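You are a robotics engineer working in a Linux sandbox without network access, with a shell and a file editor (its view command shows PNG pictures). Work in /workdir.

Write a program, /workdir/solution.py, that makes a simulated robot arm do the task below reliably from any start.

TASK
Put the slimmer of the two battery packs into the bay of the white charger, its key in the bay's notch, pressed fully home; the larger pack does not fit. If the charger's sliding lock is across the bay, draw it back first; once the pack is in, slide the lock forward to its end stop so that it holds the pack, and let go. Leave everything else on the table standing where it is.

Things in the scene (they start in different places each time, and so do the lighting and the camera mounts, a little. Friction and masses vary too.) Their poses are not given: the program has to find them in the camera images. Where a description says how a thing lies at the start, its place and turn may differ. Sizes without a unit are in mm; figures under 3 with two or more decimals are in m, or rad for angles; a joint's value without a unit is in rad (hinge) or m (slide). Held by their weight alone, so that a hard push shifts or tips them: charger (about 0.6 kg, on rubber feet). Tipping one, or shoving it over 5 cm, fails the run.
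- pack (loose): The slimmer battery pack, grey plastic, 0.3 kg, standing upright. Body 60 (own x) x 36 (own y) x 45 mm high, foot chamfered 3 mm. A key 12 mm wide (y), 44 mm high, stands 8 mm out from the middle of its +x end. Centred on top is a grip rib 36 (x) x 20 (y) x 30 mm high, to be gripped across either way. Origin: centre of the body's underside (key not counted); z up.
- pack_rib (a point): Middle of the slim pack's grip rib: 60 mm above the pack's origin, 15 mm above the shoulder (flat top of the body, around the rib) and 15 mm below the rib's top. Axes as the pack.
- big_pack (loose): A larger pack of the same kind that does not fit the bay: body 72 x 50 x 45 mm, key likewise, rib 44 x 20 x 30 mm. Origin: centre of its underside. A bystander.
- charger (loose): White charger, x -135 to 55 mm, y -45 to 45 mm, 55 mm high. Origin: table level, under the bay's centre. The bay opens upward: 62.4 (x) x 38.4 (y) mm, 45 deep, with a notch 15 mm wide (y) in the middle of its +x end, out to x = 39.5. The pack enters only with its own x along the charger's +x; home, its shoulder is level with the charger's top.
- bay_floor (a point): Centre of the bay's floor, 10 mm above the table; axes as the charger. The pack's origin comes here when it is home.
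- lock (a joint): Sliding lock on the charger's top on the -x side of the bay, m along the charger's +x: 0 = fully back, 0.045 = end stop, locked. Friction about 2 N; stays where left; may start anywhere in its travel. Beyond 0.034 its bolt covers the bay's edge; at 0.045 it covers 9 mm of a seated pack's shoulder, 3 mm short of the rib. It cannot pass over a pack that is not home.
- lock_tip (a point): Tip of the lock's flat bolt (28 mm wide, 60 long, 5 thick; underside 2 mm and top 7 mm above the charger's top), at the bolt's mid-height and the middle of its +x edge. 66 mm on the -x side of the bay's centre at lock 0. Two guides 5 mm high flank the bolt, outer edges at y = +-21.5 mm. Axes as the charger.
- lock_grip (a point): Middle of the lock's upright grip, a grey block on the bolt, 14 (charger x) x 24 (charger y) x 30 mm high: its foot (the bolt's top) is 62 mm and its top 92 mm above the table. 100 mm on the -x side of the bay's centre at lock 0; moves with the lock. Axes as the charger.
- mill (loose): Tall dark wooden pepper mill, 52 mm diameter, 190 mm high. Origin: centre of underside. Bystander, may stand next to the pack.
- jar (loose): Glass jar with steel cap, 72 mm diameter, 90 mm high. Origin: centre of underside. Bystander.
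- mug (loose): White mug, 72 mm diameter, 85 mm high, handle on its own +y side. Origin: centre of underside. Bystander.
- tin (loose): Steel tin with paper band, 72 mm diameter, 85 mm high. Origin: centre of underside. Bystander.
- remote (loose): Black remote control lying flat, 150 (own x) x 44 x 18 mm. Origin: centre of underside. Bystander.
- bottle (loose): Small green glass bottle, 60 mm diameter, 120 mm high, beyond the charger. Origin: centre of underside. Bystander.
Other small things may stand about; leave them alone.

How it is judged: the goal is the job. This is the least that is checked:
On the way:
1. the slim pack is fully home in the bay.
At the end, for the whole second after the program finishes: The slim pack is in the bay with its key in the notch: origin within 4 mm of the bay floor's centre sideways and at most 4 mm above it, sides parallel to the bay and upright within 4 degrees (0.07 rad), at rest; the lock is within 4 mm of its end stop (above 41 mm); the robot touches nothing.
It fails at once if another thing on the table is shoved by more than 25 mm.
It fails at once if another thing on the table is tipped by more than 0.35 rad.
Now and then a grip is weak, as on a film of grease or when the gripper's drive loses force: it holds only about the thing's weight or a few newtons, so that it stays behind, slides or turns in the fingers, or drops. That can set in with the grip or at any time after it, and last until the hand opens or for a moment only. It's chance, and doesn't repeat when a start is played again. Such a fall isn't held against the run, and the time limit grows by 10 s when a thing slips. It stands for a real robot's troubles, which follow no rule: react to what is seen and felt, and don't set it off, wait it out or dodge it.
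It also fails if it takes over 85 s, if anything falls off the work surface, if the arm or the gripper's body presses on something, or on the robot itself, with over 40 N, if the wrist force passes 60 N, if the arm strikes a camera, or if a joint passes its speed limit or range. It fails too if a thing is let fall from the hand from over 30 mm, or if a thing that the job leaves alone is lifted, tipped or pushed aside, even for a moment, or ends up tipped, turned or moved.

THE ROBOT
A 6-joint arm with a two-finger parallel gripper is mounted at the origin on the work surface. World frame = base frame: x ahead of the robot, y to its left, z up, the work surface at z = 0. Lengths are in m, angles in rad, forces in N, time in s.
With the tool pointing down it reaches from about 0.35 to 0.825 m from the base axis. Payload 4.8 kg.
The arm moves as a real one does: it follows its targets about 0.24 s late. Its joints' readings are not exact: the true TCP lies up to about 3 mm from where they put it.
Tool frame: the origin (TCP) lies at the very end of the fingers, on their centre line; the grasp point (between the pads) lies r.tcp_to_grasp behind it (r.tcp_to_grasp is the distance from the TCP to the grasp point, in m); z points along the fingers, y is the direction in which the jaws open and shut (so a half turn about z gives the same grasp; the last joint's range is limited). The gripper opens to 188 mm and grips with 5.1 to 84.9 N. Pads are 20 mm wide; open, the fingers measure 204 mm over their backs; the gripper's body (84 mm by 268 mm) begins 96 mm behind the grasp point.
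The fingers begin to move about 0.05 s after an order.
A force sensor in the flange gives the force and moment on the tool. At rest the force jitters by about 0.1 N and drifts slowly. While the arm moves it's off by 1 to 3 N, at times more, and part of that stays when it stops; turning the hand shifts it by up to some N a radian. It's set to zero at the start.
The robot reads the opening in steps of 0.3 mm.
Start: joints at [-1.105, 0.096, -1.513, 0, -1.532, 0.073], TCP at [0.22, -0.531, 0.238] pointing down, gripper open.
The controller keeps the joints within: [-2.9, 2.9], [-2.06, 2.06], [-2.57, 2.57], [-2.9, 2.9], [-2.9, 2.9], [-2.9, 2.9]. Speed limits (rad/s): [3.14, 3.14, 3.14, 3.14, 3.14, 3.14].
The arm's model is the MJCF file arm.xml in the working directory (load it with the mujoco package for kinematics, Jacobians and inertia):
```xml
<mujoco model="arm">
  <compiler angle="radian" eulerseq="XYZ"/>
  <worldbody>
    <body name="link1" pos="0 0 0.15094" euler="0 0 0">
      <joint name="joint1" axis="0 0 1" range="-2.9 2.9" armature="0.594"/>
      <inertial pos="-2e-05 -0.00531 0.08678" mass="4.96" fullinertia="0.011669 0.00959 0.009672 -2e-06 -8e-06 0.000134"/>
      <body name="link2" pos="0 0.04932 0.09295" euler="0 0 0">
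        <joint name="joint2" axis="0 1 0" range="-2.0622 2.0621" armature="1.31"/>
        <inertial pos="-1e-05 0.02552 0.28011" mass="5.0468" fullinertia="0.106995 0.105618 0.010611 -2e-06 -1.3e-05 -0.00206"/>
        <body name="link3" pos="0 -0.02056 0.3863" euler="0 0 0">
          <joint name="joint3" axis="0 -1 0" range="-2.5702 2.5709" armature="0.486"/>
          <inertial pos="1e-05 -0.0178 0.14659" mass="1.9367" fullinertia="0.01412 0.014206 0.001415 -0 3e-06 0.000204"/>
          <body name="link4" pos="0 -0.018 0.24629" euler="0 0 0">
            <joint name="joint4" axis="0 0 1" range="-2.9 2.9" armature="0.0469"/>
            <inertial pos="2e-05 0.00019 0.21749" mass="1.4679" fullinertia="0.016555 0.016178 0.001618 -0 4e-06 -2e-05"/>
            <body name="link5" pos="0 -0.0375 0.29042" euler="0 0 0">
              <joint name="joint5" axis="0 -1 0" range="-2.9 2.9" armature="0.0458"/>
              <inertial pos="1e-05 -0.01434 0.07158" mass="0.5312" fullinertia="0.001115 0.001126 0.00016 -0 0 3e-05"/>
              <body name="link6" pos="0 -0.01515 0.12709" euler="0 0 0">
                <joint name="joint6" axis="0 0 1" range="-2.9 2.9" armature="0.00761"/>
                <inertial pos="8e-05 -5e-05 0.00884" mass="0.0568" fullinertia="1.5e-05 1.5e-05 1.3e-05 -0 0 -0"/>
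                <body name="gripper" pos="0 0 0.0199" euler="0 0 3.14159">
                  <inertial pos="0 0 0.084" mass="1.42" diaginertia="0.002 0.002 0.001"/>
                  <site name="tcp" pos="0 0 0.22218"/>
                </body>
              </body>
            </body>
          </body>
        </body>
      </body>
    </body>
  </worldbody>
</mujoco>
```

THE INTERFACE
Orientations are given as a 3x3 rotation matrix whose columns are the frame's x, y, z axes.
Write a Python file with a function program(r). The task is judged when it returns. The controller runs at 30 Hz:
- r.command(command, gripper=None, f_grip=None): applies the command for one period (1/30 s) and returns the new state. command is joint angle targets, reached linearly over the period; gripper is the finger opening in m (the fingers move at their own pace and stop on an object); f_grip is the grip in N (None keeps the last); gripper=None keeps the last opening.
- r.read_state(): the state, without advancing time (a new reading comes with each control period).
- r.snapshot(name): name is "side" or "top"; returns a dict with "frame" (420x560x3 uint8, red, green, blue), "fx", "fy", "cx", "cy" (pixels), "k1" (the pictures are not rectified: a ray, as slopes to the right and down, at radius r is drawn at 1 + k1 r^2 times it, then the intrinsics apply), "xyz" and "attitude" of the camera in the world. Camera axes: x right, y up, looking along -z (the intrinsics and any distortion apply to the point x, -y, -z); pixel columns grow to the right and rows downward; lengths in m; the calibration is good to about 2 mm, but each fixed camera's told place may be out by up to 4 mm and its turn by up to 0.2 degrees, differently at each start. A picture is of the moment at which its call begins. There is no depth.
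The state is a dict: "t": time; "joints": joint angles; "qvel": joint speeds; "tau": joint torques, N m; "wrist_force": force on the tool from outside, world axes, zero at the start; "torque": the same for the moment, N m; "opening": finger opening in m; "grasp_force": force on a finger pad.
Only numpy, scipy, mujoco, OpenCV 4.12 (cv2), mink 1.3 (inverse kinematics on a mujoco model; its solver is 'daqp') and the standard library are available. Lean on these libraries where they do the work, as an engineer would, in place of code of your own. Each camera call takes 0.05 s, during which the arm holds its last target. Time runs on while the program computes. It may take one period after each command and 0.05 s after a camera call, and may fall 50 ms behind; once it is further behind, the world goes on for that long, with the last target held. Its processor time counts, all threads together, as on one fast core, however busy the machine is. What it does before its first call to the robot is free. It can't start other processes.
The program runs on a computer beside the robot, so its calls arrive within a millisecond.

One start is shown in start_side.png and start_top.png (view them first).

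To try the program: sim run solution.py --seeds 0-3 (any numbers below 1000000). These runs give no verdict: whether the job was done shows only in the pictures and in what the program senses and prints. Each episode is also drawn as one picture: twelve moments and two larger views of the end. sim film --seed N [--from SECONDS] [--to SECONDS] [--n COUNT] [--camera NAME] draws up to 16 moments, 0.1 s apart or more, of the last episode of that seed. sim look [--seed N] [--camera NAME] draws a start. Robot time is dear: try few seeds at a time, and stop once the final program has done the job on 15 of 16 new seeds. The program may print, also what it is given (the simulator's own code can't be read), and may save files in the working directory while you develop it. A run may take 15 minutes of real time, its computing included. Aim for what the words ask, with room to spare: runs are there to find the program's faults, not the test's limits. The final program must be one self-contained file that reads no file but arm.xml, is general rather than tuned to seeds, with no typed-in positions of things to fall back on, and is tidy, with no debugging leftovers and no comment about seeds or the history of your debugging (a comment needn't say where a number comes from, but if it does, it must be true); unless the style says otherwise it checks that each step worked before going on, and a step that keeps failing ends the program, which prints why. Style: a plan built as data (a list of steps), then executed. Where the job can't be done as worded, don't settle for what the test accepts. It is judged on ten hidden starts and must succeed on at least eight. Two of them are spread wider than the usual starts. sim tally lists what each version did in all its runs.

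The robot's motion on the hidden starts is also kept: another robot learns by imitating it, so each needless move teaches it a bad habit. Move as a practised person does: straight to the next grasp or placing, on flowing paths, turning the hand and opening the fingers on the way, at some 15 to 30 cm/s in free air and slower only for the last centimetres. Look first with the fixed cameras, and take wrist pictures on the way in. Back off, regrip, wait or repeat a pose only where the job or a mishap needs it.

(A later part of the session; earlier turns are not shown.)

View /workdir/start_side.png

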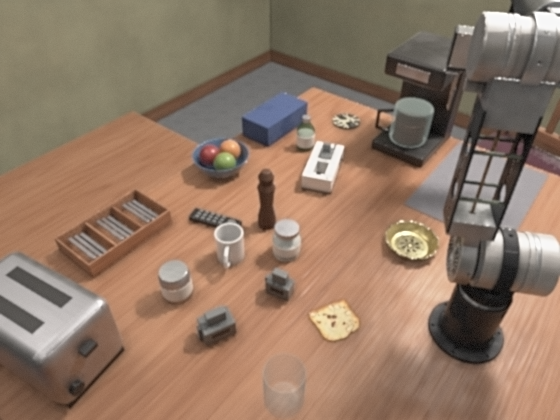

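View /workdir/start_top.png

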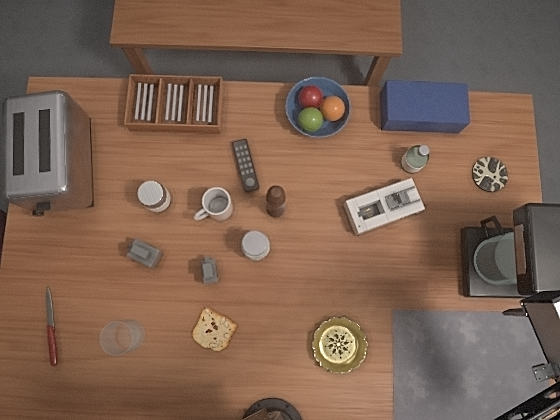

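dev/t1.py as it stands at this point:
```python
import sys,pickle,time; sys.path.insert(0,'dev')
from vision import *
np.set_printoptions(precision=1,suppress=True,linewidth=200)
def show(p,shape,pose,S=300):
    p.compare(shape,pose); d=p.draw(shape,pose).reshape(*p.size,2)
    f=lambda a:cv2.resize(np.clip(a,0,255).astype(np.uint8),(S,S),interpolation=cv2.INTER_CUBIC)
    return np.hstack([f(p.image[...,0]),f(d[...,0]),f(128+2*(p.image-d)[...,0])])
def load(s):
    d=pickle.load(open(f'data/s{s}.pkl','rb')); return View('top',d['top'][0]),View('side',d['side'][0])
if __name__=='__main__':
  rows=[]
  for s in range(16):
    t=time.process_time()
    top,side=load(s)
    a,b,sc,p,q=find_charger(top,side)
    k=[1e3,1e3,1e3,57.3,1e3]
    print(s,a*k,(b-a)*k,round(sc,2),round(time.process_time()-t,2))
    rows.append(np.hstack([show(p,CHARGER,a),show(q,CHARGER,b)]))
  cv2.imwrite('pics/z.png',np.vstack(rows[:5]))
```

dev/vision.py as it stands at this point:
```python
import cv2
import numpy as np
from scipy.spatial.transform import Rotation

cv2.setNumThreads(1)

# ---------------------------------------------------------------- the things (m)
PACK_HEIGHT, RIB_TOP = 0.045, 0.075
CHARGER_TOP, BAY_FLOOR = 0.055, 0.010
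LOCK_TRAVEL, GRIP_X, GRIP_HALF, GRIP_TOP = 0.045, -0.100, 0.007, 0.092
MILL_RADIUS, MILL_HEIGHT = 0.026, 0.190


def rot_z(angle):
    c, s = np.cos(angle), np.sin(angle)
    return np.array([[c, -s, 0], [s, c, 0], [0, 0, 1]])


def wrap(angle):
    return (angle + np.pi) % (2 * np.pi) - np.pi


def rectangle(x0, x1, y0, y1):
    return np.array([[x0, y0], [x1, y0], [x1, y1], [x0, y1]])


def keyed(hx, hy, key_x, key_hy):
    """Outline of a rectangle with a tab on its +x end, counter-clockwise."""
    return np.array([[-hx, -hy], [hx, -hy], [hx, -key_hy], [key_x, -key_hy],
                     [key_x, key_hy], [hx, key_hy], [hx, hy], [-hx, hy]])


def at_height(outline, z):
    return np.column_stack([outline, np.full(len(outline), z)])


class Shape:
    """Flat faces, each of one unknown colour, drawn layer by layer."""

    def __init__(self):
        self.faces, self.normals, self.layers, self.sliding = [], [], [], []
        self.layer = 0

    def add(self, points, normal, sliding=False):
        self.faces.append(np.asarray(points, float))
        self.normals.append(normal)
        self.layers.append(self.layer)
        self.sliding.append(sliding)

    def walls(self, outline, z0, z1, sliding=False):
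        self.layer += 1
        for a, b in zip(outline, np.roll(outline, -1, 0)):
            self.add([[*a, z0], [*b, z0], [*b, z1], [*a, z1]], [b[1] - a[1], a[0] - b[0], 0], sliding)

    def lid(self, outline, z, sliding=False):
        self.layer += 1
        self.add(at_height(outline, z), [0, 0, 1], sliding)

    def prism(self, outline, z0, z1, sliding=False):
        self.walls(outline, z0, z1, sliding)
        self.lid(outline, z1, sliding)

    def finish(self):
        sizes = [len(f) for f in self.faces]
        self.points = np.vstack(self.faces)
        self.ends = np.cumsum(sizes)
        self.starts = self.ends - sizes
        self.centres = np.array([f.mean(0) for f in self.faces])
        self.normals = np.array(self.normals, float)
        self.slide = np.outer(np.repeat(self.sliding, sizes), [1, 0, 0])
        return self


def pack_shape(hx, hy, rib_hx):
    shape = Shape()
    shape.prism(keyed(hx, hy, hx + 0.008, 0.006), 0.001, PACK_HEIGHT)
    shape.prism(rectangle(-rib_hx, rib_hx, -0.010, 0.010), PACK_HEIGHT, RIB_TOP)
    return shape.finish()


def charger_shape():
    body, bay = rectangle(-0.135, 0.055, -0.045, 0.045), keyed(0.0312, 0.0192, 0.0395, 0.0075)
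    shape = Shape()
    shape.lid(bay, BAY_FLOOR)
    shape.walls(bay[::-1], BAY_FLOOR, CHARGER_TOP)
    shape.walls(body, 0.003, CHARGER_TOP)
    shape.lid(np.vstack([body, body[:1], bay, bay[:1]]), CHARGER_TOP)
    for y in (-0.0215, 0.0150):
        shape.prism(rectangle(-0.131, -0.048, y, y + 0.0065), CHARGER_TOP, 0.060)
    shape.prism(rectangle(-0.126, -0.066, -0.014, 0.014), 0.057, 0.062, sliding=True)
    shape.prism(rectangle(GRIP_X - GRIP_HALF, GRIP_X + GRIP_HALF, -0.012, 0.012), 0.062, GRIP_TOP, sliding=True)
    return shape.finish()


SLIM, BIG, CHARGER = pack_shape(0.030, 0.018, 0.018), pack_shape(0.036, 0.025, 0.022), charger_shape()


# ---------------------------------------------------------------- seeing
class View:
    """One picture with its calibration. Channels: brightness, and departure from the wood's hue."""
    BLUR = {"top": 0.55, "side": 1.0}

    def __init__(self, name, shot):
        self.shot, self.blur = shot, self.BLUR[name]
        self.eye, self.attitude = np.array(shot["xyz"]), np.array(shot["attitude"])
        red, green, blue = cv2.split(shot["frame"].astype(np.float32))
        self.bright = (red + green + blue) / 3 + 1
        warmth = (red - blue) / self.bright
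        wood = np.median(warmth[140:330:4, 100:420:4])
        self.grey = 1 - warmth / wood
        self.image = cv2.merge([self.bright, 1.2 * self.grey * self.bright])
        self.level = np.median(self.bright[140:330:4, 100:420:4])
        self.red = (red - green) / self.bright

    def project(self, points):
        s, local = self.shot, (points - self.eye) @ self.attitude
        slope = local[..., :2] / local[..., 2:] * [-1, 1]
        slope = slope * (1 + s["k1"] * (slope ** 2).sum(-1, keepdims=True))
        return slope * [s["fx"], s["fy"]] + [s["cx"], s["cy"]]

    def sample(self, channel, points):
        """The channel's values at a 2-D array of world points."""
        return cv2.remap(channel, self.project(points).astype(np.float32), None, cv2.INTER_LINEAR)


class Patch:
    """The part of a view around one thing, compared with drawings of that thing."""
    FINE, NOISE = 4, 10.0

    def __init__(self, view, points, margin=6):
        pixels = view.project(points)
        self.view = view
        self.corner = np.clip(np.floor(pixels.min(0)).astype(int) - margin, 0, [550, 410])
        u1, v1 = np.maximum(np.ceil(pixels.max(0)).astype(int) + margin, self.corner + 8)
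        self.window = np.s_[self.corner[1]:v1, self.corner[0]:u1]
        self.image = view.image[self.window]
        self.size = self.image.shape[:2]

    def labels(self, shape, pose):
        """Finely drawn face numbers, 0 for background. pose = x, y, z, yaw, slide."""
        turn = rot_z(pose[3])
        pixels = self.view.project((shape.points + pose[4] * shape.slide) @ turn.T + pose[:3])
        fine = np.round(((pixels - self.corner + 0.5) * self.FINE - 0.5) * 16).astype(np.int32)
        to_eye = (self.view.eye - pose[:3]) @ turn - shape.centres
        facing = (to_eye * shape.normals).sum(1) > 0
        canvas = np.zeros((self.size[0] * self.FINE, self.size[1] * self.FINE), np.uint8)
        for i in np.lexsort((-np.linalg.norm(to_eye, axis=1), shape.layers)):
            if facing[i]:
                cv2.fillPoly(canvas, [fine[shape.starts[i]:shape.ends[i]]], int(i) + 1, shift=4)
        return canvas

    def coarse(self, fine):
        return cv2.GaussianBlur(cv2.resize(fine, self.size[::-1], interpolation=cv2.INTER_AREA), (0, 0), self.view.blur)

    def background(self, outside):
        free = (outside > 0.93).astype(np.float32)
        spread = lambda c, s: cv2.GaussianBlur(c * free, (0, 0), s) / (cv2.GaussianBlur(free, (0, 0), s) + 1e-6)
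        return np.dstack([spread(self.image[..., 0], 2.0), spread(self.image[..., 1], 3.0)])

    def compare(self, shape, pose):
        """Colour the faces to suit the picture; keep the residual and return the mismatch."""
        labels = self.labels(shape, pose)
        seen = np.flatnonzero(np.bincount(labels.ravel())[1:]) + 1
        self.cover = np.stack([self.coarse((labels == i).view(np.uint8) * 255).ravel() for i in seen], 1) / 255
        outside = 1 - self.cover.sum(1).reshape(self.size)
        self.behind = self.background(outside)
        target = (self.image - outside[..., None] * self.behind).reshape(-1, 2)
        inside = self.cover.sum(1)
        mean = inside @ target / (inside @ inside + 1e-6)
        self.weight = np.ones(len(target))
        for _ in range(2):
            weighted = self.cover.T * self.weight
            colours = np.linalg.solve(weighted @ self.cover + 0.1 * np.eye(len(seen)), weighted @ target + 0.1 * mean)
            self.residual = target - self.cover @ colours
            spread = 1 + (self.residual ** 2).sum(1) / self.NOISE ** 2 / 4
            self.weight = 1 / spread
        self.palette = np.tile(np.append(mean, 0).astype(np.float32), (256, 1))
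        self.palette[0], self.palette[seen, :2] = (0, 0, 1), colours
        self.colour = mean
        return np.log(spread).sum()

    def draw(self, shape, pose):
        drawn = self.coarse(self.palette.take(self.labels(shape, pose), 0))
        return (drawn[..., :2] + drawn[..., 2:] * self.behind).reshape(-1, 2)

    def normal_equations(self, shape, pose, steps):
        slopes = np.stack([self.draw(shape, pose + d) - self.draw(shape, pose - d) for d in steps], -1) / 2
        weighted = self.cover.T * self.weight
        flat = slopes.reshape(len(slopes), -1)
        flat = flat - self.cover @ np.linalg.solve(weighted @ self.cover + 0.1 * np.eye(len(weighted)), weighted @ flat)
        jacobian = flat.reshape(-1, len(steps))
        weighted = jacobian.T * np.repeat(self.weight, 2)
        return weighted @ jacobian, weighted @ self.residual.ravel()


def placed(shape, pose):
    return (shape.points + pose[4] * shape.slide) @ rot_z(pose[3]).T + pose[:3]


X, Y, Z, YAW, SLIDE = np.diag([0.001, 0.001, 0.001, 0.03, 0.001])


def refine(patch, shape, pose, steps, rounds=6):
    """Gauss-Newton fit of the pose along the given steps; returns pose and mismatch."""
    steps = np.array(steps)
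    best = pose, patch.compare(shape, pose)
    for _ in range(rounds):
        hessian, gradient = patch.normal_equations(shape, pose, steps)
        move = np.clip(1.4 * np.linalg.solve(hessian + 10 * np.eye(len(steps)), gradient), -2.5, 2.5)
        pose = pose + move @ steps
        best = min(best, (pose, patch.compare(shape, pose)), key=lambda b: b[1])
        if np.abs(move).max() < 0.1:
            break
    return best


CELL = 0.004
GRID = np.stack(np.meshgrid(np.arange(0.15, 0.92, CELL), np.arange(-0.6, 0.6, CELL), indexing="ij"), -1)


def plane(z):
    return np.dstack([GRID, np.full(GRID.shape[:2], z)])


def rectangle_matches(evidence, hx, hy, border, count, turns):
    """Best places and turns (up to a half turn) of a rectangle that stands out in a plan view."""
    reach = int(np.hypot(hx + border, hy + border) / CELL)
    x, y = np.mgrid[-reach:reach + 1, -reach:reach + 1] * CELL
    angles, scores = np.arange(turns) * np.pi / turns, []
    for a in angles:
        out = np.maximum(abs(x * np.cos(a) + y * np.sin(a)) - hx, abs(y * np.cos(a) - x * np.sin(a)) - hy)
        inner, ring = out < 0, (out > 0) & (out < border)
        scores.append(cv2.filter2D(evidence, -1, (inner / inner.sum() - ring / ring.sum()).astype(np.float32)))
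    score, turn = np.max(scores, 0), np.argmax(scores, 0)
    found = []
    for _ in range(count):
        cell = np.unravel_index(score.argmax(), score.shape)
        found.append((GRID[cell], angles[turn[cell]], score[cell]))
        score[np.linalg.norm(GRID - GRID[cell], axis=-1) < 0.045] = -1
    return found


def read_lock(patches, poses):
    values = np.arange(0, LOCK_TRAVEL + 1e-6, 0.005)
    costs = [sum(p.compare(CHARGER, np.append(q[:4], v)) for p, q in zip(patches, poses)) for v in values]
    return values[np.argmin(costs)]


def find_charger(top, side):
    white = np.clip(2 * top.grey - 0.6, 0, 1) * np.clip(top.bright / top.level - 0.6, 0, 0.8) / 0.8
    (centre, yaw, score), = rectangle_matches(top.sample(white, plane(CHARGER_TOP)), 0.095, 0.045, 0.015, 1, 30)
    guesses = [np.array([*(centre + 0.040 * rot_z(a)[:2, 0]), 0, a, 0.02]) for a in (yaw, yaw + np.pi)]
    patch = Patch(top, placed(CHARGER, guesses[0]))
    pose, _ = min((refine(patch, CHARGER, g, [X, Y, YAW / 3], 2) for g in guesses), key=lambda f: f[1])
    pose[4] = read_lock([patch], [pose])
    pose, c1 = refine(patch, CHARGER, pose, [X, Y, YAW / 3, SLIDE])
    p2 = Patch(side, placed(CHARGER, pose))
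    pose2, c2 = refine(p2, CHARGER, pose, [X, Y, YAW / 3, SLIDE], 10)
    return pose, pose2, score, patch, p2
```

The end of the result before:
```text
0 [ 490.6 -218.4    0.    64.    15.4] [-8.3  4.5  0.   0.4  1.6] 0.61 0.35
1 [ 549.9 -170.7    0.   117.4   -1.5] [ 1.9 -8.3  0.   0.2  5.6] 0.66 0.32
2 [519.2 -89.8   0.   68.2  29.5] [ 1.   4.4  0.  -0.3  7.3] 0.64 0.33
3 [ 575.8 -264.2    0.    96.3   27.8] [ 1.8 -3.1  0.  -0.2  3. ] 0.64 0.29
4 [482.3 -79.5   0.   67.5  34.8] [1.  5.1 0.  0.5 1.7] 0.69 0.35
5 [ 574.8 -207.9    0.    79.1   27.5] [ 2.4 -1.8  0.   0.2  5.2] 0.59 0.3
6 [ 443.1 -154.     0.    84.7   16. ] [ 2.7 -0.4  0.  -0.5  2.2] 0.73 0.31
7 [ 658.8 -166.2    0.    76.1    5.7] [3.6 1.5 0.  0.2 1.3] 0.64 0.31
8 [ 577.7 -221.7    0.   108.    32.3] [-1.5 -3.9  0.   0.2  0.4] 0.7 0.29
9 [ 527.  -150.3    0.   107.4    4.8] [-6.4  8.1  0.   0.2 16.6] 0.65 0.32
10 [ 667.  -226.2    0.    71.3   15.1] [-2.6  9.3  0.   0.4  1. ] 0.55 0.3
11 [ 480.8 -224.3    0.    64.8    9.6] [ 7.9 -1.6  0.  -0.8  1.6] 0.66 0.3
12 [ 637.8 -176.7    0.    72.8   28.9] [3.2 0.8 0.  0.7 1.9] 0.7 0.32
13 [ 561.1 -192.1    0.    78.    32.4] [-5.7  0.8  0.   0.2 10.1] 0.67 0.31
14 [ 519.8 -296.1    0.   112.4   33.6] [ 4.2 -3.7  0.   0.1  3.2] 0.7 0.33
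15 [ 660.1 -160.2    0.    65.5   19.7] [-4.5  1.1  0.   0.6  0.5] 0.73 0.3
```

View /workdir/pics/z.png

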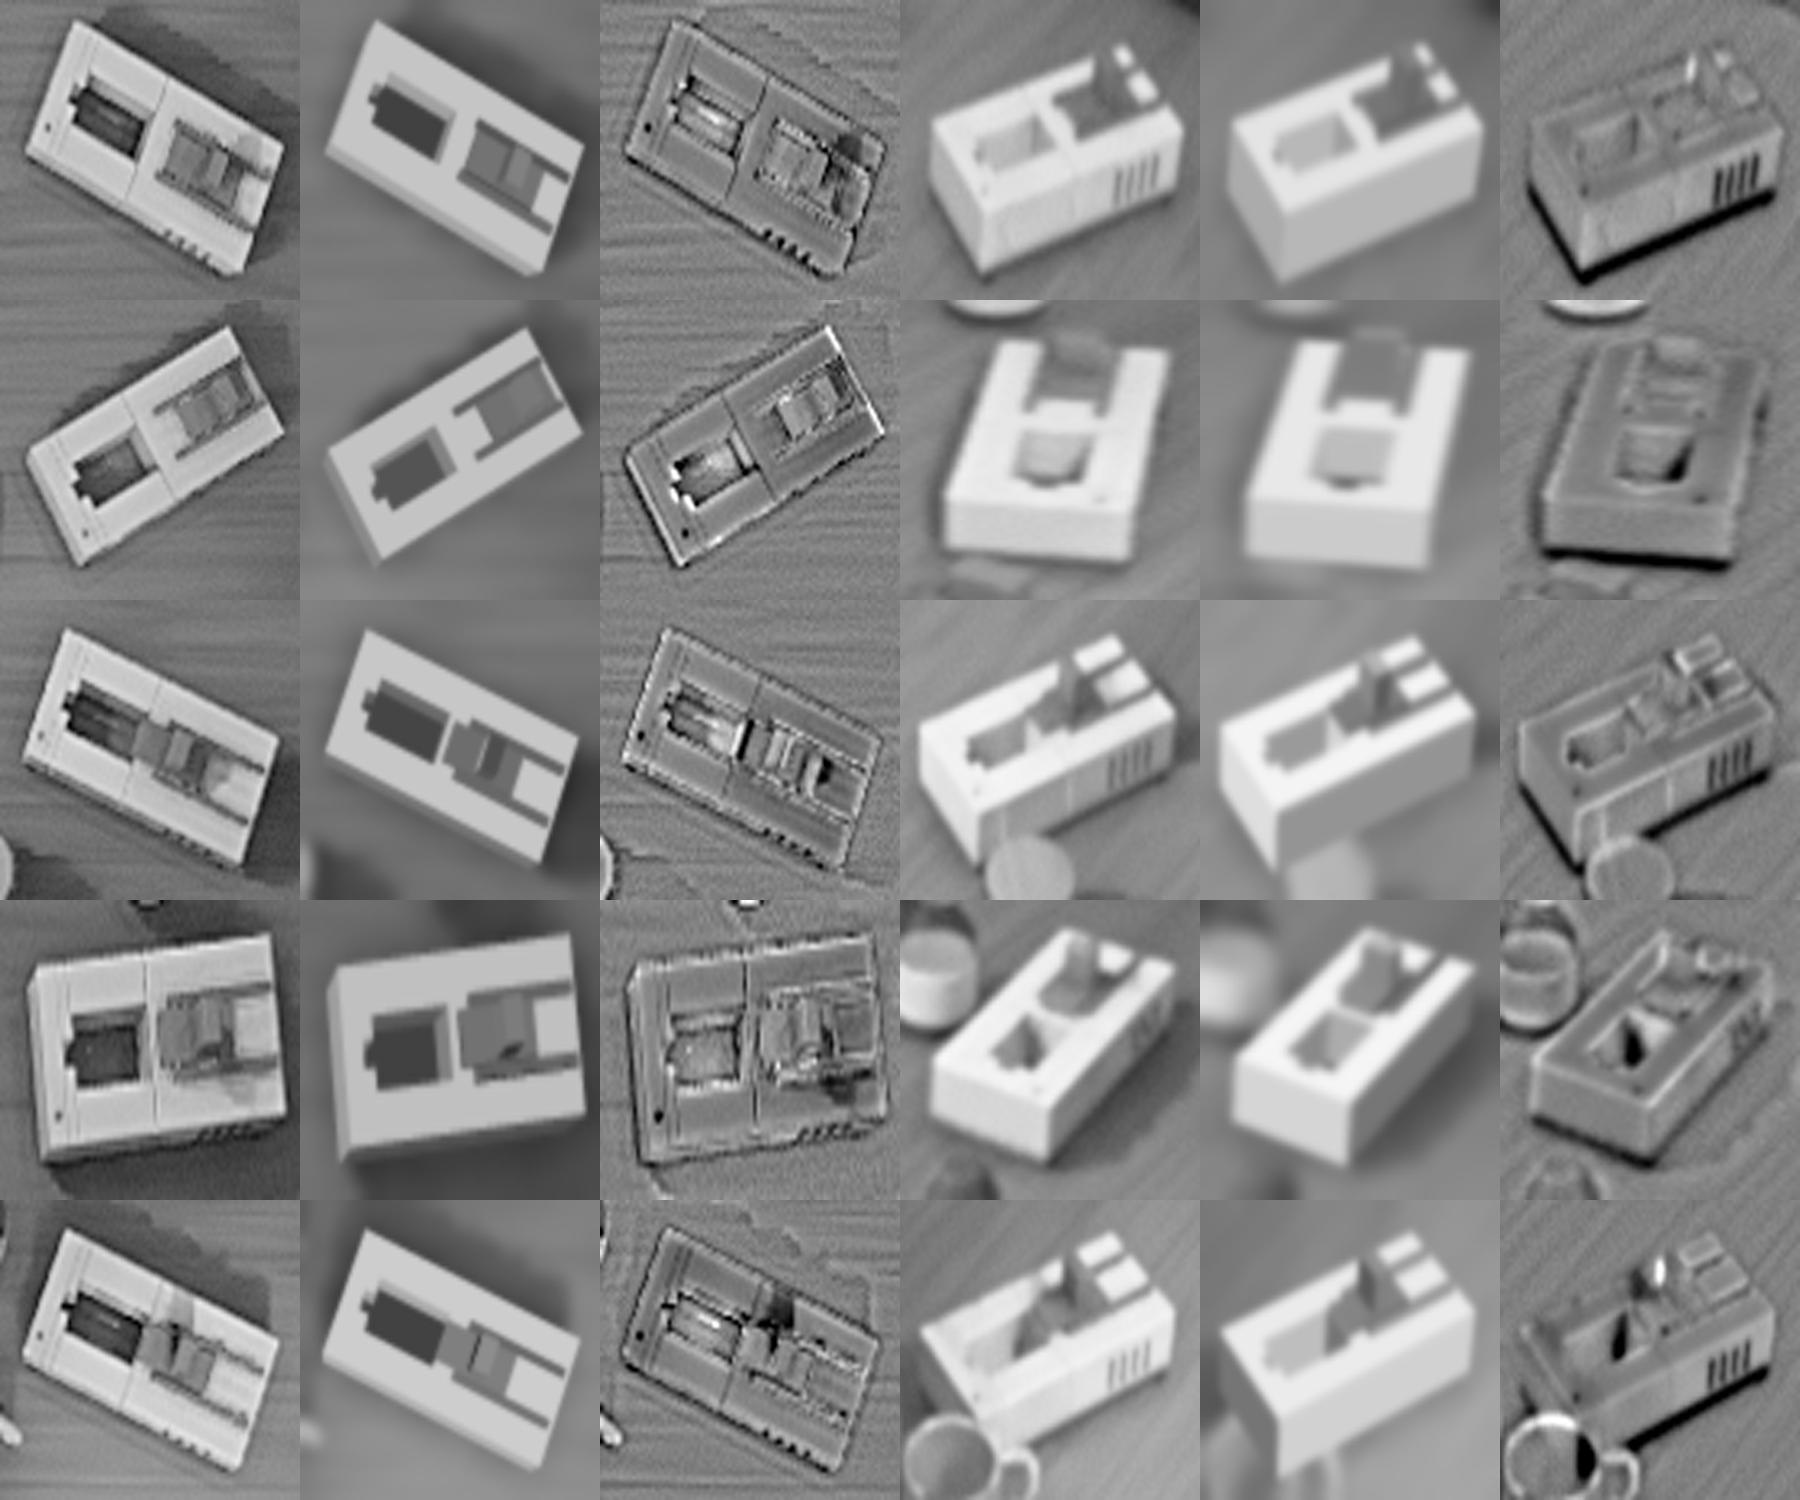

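```bash
cd /workdir; python - <<'E'
s=open('dev/vision.py').read()
s=s.replace('''    shape.walls(body, 0.003, CHARGER_TOP)
''','''    shape.walls(body, 0, BAY_FLOOR)
    shape.walls(body, BAY_FLOOR, CHARGER_TOP)
''')
s=s.replace('''BLUR = {"top": 0.55, "side": 1.0}''','''BLUR = {"top": (0.6, 0.65), "side": (0.1, 0.85)}''')
s=s.replace("self.shot, self.blur = shot, self.BLUR[name]","self.shot, (smoothing, self.blur) = shot, self.BLUR[name]")
s=s.replace('''cv2.split(shot["frame"].astype(np.float32))''','''cv2.split(cv2.GaussianBlur(shot["frame"].astype(np.float32), (3, 3), smoothing))''')
s+='''

def pack_candidates(top, count=4):
    grey = np.clip(1.6 * top.grey - 0.3, 0, 1) * np.clip((1.75 - top.bright / top.level) / 0.4, 0, 1)
    return rectangle_matches(top.sample(grey, plane(0.045)), 0.034, 0.022, 0.014, count, 12)
'''
open('dev/vision.py','w').write(s)
E
cat > dev/t2.py <<'E'
from t1 import *
k=np.array([1e3,1e3,1e3,57.3,1e3])
res={}
for s in range(16):
    top,side=load(s)
    a,b,*_=find_charger(top,side); print(s,a*k,(b-a)*k)
    res[s]=[a,b]
    for c,yaw,sc in pack_candidates(top,5):
        t=time.process_time()
        p=Patch(top,placed(BIG,np.array([*c,0,yaw,0])),4); out=[]
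        for sh in (SLIM,BIG):
            for y in (yaw,yaw+np.pi):
                out.append(refine(p,sh,np.array([*c,0,y,0]),[X,Y,YAW],8))
        i=np.argmin([o[1] for o in out])
        null=np.log(1+((p.image-p.background(np.ones(p.size)))**2).sum(2)/400).sum()
        p.compare((SLIM,BIG)[i//2],out[i][0])
        print('   ',top.project(np.append(c,.045)),round(sc,2),np.array([o[1] for o in out]),i,round(null),out[i][0]*k,p.colour/top.level*10,round(time.process_time()-t,2))
        if len(res[s])<4: res[s].append((i//2,out[i][0]))
pickle.dump(res,open('data/fit.pkl','wb'))
E
OMP_NUM_THREADS=1 python dev/t2.py
```

```text
0 [ 490.8 -218.     0.    63.8   15.2] [-8.3  4.1  0.   0.5  1.8]
    [269.1 202.2] 0.75 [598.4 594.8 426.1 522. ] 2 791 [580.1  21.6   0.   88.9   0. ] [9.2 9.6] 0.05
    [230.9 220.3] 0.73 [446.  398.2 793.5 749.7] 1 685 [527.5 122.6   0.  289.1   0. ] [8.4 8.2] 0.06
    [249.7 164.5] 0.67 [ 837.2  825.1 1001.9  981.9] 1 884 [681.2  72.9   0.  198.9   0. ] [6.7 6.8] 0.05
    [242.5 141.9] 0.65 [ 895.3  882.4 1060.  1049.4] 1 941 [747.5  95.3   0.  199.8   0. ] [6.8 7.7] 0.06
    [391.2 148.4] 0.65 [ 968.8  957.5 1180.4 1202.8] 1 1199 [ 725.7 -311.3    0.   331.1    0. ] [11.4 12.3] 0.05
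1 [ 550.6 -171.8    0.   117.5   -1.7] [ 1.1 -6.5  0.  -0.   5.3]
    [295.4 235.6] 0.73 [379.9 318.6 626.2 606.2] 1 542 [489.2 -34.3   0.  185.3   0. ] [ 9.9 10.2] 0.06
    [254.7 218.7] 0.72 [546.8 559.7 439.4 537.6] 2 722 [533.5  71.2   0.  105.8   0. ] [ 9.8 10.4] 0.04
    [249.9 160.2] 0.65 [791.7 782.7 976.9 961.7] 1 844 [698.9  84.3   0.  186.8   0. ] [7.6 8.6] 0.06
    [209.7 250.8] 0.64 [ 999.2 1014.2 1066.4 1057. ] 0 1186 [454.5 190.5   0.   90.9   0. ] [10.7 10.6] 0.06
    [252.9 184. ] 0.63 [790.2 761.  909.2 892.9] 1 797 [629.1  74.9   0.  187.3   0. ] [7.4 7.7] 0.06
2 [519.2 -89.7   0.   68.3  30. ] [1.3 3.9 0.  0.1 4.9]
    [200.2 173.2] 0.75 [750.4 755.9 443.  523.3] 2 945 [661.  211.1   0.   88.1   0. ] [9.1 8.6] 0.05
    [171.6 259.2] 0.71 [512.6 532.8 785.7 766.3] 0 604 [422.3 275.6   0.  164.8   0. ] [7.6 6.9] 0.05
    [252.8 179.9] 0.68 [ 830.   839.5 1009.9 1017.2] 0 871 [641.5  69.2   0.    7.5   0. ] [7.6 8. ] 0.06
    [329.6  88.5] 0.65 [1270.2 1210.9 1448.6 1412.1] 1 1277 [ 917.5 -141.7    0.   255.4    0. ] [ 8.7 11.8] 0.06
    [250.6 156. ] 0.65 [ 886.6  872.3 1098.2 1071.4] 1 930 [710.2  78.1   0.  188.3   0. ] [7.7 8.6] 0.05
3 [ 575.9 -263.9    0.    96.4   27.1] [ 0.8 -1.4  0.  -0.1  2.8]
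    [237.2 231. ] 0.75 [872.7 880.4 422.1 521.6] 2 946 [477.7 132.    0.   50.    0. ] [10.6 11.4] 0.05
    [272.3 209.6] 0.73 [391.2 310.  696.9 685.9] 1 651 [538.5  41.    0.  308.7   0. ] [9.5 9.5] 0.06
    [399.2 157.7] 0.71 [1320.3 1211.3 1266.6 1231.7] 1 1400 [ 694.  -310.7    0.   334.9    0. ] [11.1 11.7] 0.07
    [256.3 153.2] 0.68 [773.2 791.5 950.6 976.1] 0 878 [693.1  90.2   0.    1.    0. ] [8.5 8.8] 0.04
    [255.7 129.5] 0.66 [ 830.6  802.9 1067.2 1061.8] 1 958 [765.   90.8   0.  180.    0. ] [ 9.3 10.2] 0.05
4 [482.2 -79.6   0.   67.4  34.8] [1.  5.4 0.  0.9 1.7]
    [175.4 202.3] 0.75 [494.  479.2 471.5 437.9] 3 787 [577.9 296.7   0.  200.3   0. ] [8.6 8.3] 0.06
    [227.7 173. ] 0.72 [203.3 246.2 416.6 413.4] 0 393 [664.8 156.8   0.  154.2   0. ] [6.6 5.8] 0.06
    [405.5 151.2] 0.64 [929.9 897.8 930.6 933.2] 1 930 [ 735.5 -339.3    0.   336.4    0. ] [ 9.8 10. ] 0.06
    [220.5 242.2] 0.62 [601.4 538.6 578.4 595.9] 1 766 [473.  168.8   0.  180.7   0. ] [11.4 13.1] 0.05
    [260.8 250.1] 0.62 [1230.3 1236.6 1213.1 1228.7] 2 1306 [450.7  57.    0.  121.1   0. ] [9.5 9.2] 0.05
5 [ 574.5 -208.6    0.    79.1   28.3] [ 2.5 -0.7  0.   0.2  3.5]
    [286.8 203.3] 0.75 [322.3 230.1 623.9 601. ] 1 567 [566.2 -22.3   0.  223.6   0. ] [9.5 9.3] 0.05
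    [154.6 257.3] 0.68 [732.5 745.4 631.9 714.4] 2 877 [425.9 326.    0.   13.    0. ] [9.  9.1] 0.06
    [234.5 177.8] 0.67 [785.1 790.9 877.9 869.3] 0 793 [638.4 116.6   0.  171.9   0. ] [7.  7.4] 0.06
    [237.6 155. ] 0.65 [800.2 815.5 965.7 957.3] 0 879 [703.5 107.6   0.  170.    0. ] [7.3 8.1] 0.06
    [390.8 156.6] 0.65 [906.1 796.3 850.1 841. ] 1 1014 [ 700.4 -317.5    0.   329.7    0. ] [11.2 11.6] 0.06
6 [ 443.2 -154.     0.    84.7   16.1] [ 2.8  0.2  0.  -0.7  1.4]
    [147.  194.9] 0.72 [512.3 518.8 476.1 491.7] 2 639 [598.  347.9   0.   77.4   0. ] [9.5 9.1] 0.06
    [127.8 285. ] 0.71 [359.8 426.5 809.2 836.5] 0 708 [357.  384.1   0.  103.3   0. ] [9.6 9.1] 0.06
    [297.5 193.7] 0.62 [493.6 471.  718.2 697.1] 1 626 [609.5 -55.7   0.  278.8   0. ] [11.  11.6] 0.05
    [389.6 146.4] 0.6 [811.  732.6 798.2 797. ] 1 827 [ 748.9 -313.9    0.   335.6    0. ] [10.2  9.7] 0.06
    [365.8 257.3] 0.6 [741.6 757.8 781.8 850. ] 0 875 [ 438.3 -236.7    0.    85.3    0. ] [11.2 12.4] 0.05
7 [ 658.6 -166.3    0.    75.9    5.3] [3.  2.7 0.  0.4 0.8]
    [266.9 242.3] 0.8 [557.4 550.2 423.4 481.6] 2 546 [466.3  48.4   0.   11.4   0. ] [7.8 8.3] 0.05
    [348.  172.3] 0.79 [1619.6 1787.1 1993.7 2021. ] 0 2096 [ 661.4 -167.6    0.    75.8    0. ] [ 9.7 10.8] 0.06
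    [163.8 242.4] 0.73 [605.1 623.8 996.1 968.5] 0 809 [459.7 317.3   0.   56.3   0. ] [8.7 8.7] 0.07
    [382.2 181.7] 0.64 [2093.9 2088.6 1928.6 1934.3] 2 2123 [ 635.5 -262.5    0.    75.5    0. ] [11.8 13.7] 0.06
    [192.8 260. ] 0.62 [1192.3 1223.4 1182.4 1236.6] 2 1319 [412.1 237.8   0.    1.7   0. ] [10.4  9.6] 0.06
8 [ 577.7 -221.8    0.   108.1   32.5] [-1.9 -3.2  0.   0.2  0.1]
    [243.2 244. ] 0.77 [344.5 260.6 715.3 702. ] 1 621 [458.8  83.7   0.  319.5   0. ] [10.9 11.6] 0.06
    [271.7 207.3] 0.72 [560.4 542.3 334.5 355.5] 2 779 [563.4   5.7   0.   42.5   0. ] [10.1 11. ] 0.05
    [249.  170.3] 0.65 [643.3 635.3 740.5 737.4] 1 687 [661.8  72.2   0.  181.6   0. ] [7.5 7.6] 0.05
    [196.  241.2] 0.65 [713.  619.5 749.7 753. ] 1 876 [469.8 204.8   0.  182.    0. ] [13.  15.5] 0.05
    [248.5 144.7] 0.64 [744.7 744.2 874.4 893.1] 1 804 [734.7  76.3   0.  182.2   0. ] [8.3 9.5] 0.06
9 [ 527.  -149.7    0.   107.5    4.7] [-7.   9.2  0.   0.4 14.5]
    [159.6 205.4] 0.75 [740.2 731.1 441.6 512.2] 2 855 [588.7 322.4   0.  113.6   0. ] [9.5 8.3] 0.06
    [182.3 254.9] 0.7 [491.  438.9 781.  754.6] 1 633 [452.1 264.4   0.  258.3   0. ] [9.6 8.7] 0.06
    [380.5 179.9] 0.65 [ 994.2 1025.7  990.7 1150.3] 2 1148 [ 641.1 -277.     0.   144.5    0. ] [11.5 11.3] 0.06
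    [326.3  88.1] 0.65 [1356.5 1354.6 1505.3 1478.2] 1 1259 [ 914.3 -141.7    0.   259.6    0. ] [8.1 9.7] 0.05
    [324.1 127.5] 0.62 [1051.5 1050.1 1307.4 1352.9] 1 1056 [ 798.6 -133.     0.   296.     0. ] [6.9 9.6] 0.06
10 [ 666.9 -225.8    0.    71.3   14.3] [-2.9  9.   0.   0.1  1.6]
    [269.7 202.8] 0.77 [417.5 436.4 290.2 366.3] 2 599 [556.3  17.1   0.  124.9   0. ] [9.4 8.9] 0.06
    [183.6 228.6] 0.68 [604.6 680.6 969.3 958.8] 0 928 [478.1 240.9   0.  150.6   0. ] [9.  7.6] 0.05
    [263.6 254.7] 0.66 [631.9 627.9 709.1 780.7] 1 810 [416.6  29.8   0.  179.    0. ] [12.8 15.2] 0.04
    [418.3 141.5] 0.64 [1302.7 1322.5 1297.9 1303.2] 2 1265 [ 738.9 -393.5    0.   134.9    0. ] [9.2 7.5] 0.05
    [259.7 145.1] 0.61 [645.  635.1 746.5 747.7] 1 689 [711.7  46.5   0.  344.4   0. ] [6.6 6.2] 0.06
11 [ 480.6 -224.6    0.    64.7    9.9] [ 8.2 -1.   0.  -0.4  1.2]
    [220.8 256.5] 0.78 [570.7 580.8 339.2 371.4] 2 579 [427.7 171.4   0.   54.9   0. ] [8.7 9.1] 0.06
    [399.4 249. ] 0.77 [1868.2 1870.7 2082.7 2068. ] 0 2061 [ 448.8 -310.4    0.    62.9    0. ] [10.5 12. ] 0.07
    [368.9 235.9] 0.73 [1710.5 1849.7 2093.  2128.4] 0 2041 [ 480.8 -225.9    0.    65.8    0. ] [ 9.9 10.2] 0.07
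    [155.3 259.8] 0.71 [277.3 230.5 479.1 478.8] 1 420 [421.4 352.3   0.  283.1   0. ] [7.9 7.2] 0.05
    [394.6 163.8] 0.68 [744.1 735.2 871.6 866.3] 1 865 [ 685.2 -309.     0.   332.6    0. ] [11.6 11.6] 0.07
12 [ 637.7 -177.     0.    73.    28.9] [ 2.9  2.3  0.  -0.1  0.7]
    [200.5 264. ] 0.77 [594.6 596.7 377.3 399.8] 2 795 [412.4 198.7   0.  102.8   0. ] [ 9.5 10.1] 0.06
    [159.  237.8] 0.74 [378.4 364.3 636.3 659.8] 1 622 [478.5 313.3   0.  278.8   0. ] [9.1 8.7] 0.06
    [367.9 186.3] 0.69 [1825.3 1869.8 1886.7 1987.7] 0 1893 [ 622.9 -244.5    0.    73.7    0. ] [10.5 12.3] 0.06
    [227.3 180.8] 0.68 [682.3 677.9 839.  848.3] 1 786 [638.2 138.1   0.  175.2   0. ] [8.3 8.8] 0.05
    [229.5 156.6] 0.68 [727.5 727.  879.3 891.6] 1 795 [702.7 133.8   0.  173.6   0. ] [8.1 9. ] 0.06
13 [ 561.2 -191.9    0.    78.    31.5] [-5.5  0.6  0.   0.2 10.5]
    [161.4 201.2] 0.73 [728.1 708.3 499.  568.1] 2 949 [579.2 324.3   0.   81.6   0. ] [10.   9.5] 0.05
    [412.4 148.9] 0.64 [888.4 796.1 978.7 966.3] 1 890 [ 725.4 -370.1    0.   299.     0. ] [10.6 10.8] 0.07
    [326.4 123.2] 0.63 [1050.2 1070.3 1308.1 1455.4] 0 1093 [ 793.5 -130.4    0.   118.2    0. ] [6.8 9.7] 0.07
    [257.3 213.4] 0.61 [1049.3 1073.2 1043.5 1082.5] 2 1142 [539.2  67.8   0.   -1.    0. ] [10.4 10.2] 0.05
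    [291.6 105.9] 0.6 [ 890.3  841.4 1053.7 1000. ] 1 920 [851.4 -32.    0.  194.5   0. ] [6.3 9.7] 0.06
14 [ 519.9 -295.9    0.   112.4   32.9] [ 3.2 -2.3  0.   0.2  1.7]
    [141.7 226.5] 0.79 [442.5 329.8 760.4 767. ] 1 707 [482.8 362.6   0.  203.3   0. ] [9.2 9. ] 0.06
    [155.3 179.6] 0.72 [661.7 707.3 508.2 582.8] 2 840 [611.4 333.1   0.   42.3   0. ] [9.5 9.9] 0.07
    [236.1 162.6] 0.69 [769.  779.  949.3 966.5] 0 878 [659.4 115.9   0.   11.9   0. ] [7.9 8.1] 0.06
    [231.2 138.3] 0.68 [ 902.   868.4 1109.3 1096.5] 1 983 [732.4 131.1   0.  191.4   0. ] [ 9.  10.1] 0.06
    [388.6 217.2] 0.64 [1637.7 1740.8 2213.4 2169.4] 0 2060 [ 521.5 -297.3    0.   112.2    0. ] [8.3 8.6] 0.06
15 [ 660.1 -160.3    0.    65.6   19.2] [-4.7  1.   0.   0.3  0.7]
    [151.4 237.5] 0.77 [512.2 503.6 339.1 337.2] 3 740 [460.5 361.5   0.  296.5   0. ] [8.4 7.1] 0.07
    [373.3 179.8] 0.73 [2153.8 2187.4 2088.9 2126.7] 2 2183 [ 628.3 -233.     0.    66.3    0. ] [13.4 14.5] 0.07
    [345.4 166.6] 0.71 [1655.9 1781.5 2166.7 2144.9] 0 2154 [ 662.8 -162.1    0.    65.8    0. ] [10.   9.9] 0.06
    [257.5 178. ] 0.64 [741.6 723.1 921.3 913.3] 1 809 [627.3  81.8   0.  346.9   0. ] [8.2 7.2] 0.05
    [262.4 155.5] 0.63 [598.4 602.3 778.4 773.6] 0 675 [693.8  67.1   0.  165.9   0. ] [8.5 8. ] 0.05
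```

```bash
cd /workdir; cat > dev/t3.py <<'E'
from t1 import *
k=np.array([1e3,1e3,1e3,57.3,1e3])
res=pickle.load(open('data/fit.pkl','rb'))
rows=[];tex={0:[],1:[]};ch=[];chs=[]
for s in range(16):
    top,side=load(s)
    a=res[s][0]
    g=np.stack(np.meshgrid(np.arange(-.15,.07,.00025),np.arange(-.06,.06,.00025)),-1)
    ch.append(top.sample(top.bright,np.dstack([g,np.full(g.shape[:2],.057)])@rot_z(a[3]).T+a[:3]))
    for kind,pose in res[s][2:]:
        sh=(SLIM,BIG)[kind]
        if pose[0]>.7 or pose[1]<-.1: continue
        q=Patch(side,placed(BIG,pose),6)
        o=[refine(q,sh,pose+[0,0,0,f,0],[X,Y,YAW],12) for f in (0,np.pi)]
        print(s,kind,np.array([x[1] for x in o]),(o[0][0]-pose)*k,(res[s][1]-res[s][0])[:2]*1e3)
        p=Patch(top,placed(BIG,pose),4)
        if kind==0: rows.append(np.hstack([show(p,sh,pose,150),show(q,sh,o[0][0],150)]))
        b=o[0][0]; e=(side.eye-b[:3])@rot_z(b[3]); e/=np.linalg.norm(e)
        if abs(e[1])>.5 and o[0][1]<o[1][1]:
            x,z=np.meshgrid(np.arange(-.05,.05,.00025),np.arange(.08,-.02,-.00025))
            tex[kind].append(side.sample(side.bright,np.dstack([x,x*0+np.sign(e[1])*(.018,.025)[kind],z])@rot_z(b[3]).T+b[:3]))
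rows+=[rows[0]*0]*(16-len(rows))
cv2.imwrite('pics/z.png',np.hstack([np.vstack(rows[:8]),np.vstack(rows[8:16])]))
A=np.hstack([np.mean(tex[0],0)*1.5,np.mean(tex[1],0)*1.5]); A[::40,::4]=255;A[::4,::40]=255
B=np.mean(ch,0)[:,:880]; B[::40,::4]=255;B[::4,::40]=255
cv2.imwrite('pics/z2.png',np.vstack([np.pad(A,((0,0),(0,B.shape[1]-A.shape[1]))),B]).clip(0,255).astype(np.uint8))
top,side=load(13)
cv2.imwrite('pics/z3.png',cv2.resize(np.hstack([top.shot['frame'][185:245,100:190,::-1],np.dstack([np.clip(top.grey[185:245,100:190]*200,0,255).astype(np.uint8)]*3)]),None,fx=8,fy=8,interpolation=cv2.INTER_CUBIC))
E
OMP_NUM_THREADS=1 python dev/t3.py
```

View /workdir/pics/z.png

View /workdir/pics/z2.png

View /workdir/pics/z3.png

```text
0 1 [592.8 633.8] [-9.3  4.   0.   1.4  0. ] [-8.3  4.1]
0 0 [655.4 659.1] [-7.9 -0.7  0.  -2.3  0. ] [-8.3  4.1]
1 0 [767.  790.1] [ 0.6 -4.3  0.  -4.2  0. ] [ 1.1 -6.5]
1 1 [1216.4 1159.4] [ 0.6 -5.7  0.   1.2  0. ] [ 1.1 -6.5]
2 1 [1392.8 1421.3] [-0.2  3.6  0.   1.4  0. ] [1.3 3.9]
2 0 [881.7 953.5] [ 1.1  3.6  0.  -0.9  0. ] [1.3 3.9]
3 1 [ 949.4 1059.2] [-1.2  1.1  0.   0.4  0. ] [ 0.8 -1.4]
3 0 [790.3 836.2] [-0.6  1.   0.  -0.3  0. ] [ 0.8 -1.4]
4 1 [620.  628.9] [-0.5  6.   0.  -0.4  0. ] [1.  5.4]
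4 0 [425. 459.] [-1.1  6.6  0.  -1.2  0. ] [1.  5.4]
5 0 [768.2 759.1] [2.5 1.7 0.  5.2 0. ] [ 2.5 -0.7]
5 1 [832.9 935.8] [-1.2  1.4  0.   0.9  0. ] [ 2.5 -0.7]
6 1 [ 997.1 1100. ] [ 2.8  4.8  0.  -0.6  0. ] [2.8 0.2]
6 0 [604.1 799. ] [ 3.   4.7  0.  -3.3  0. ] [2.8 0.2]
7 1 [523.1 535.3] [3.2 5.5 0.  1.  0. ] [3.  2.7]
8 0 [645.7 657.4] [-1.8 -1.7  0.  -2.3  0. ] [-1.9 -3.2]
8 1 [656.9 664.6] [-3.1 -1.3  0.  -0.2  0. ] [-1.9 -3.2]
9 1 [494.6 571.5] [-9.8  7.2  0.   0.7  0. ] [-7.   9.2]
9 0 [813.5 864.4] [-8.6  7.4  0.   1.5  0. ] [-7.   9.2]
10 1 [318.  320.3] [-2.6  6.8  0.  -1.1  0. ] [-2.9  9. ]
10 0 [781.7 802.9] [-3.6  7.2  0.  -1.9  0. ] [-2.9  9. ]
11 1 [541.6 566.9] [ 7.1  1.6  0.  -1.8  0. ] [ 8.2 -1. ]
12 1 [486.4 499.8] [-1.4  3.8  0.   1.3  0. ] [2.9 2.3]
12 0 [765.6 684.3] [-0.8  4.   0.   0.6  0. ] [2.9 2.3]
13 1 [766.9 896.5] [-7.3  0.1  0.   1.   0. ] [-5.5  0.6]
14 0 [766.8 944.3] [ 2.6 -1.4  0.  -0.6  0. ] [ 3.2 -2.3]
14 1 [ 932.3 1031.2] [ 2.3 -2.1  0.   0.1  0. ] [ 3.2 -2.3]
15 1 [674.4 620.3] [-3.9  1.4  0.   1.1  0. ] [-4.7  1. ]
```

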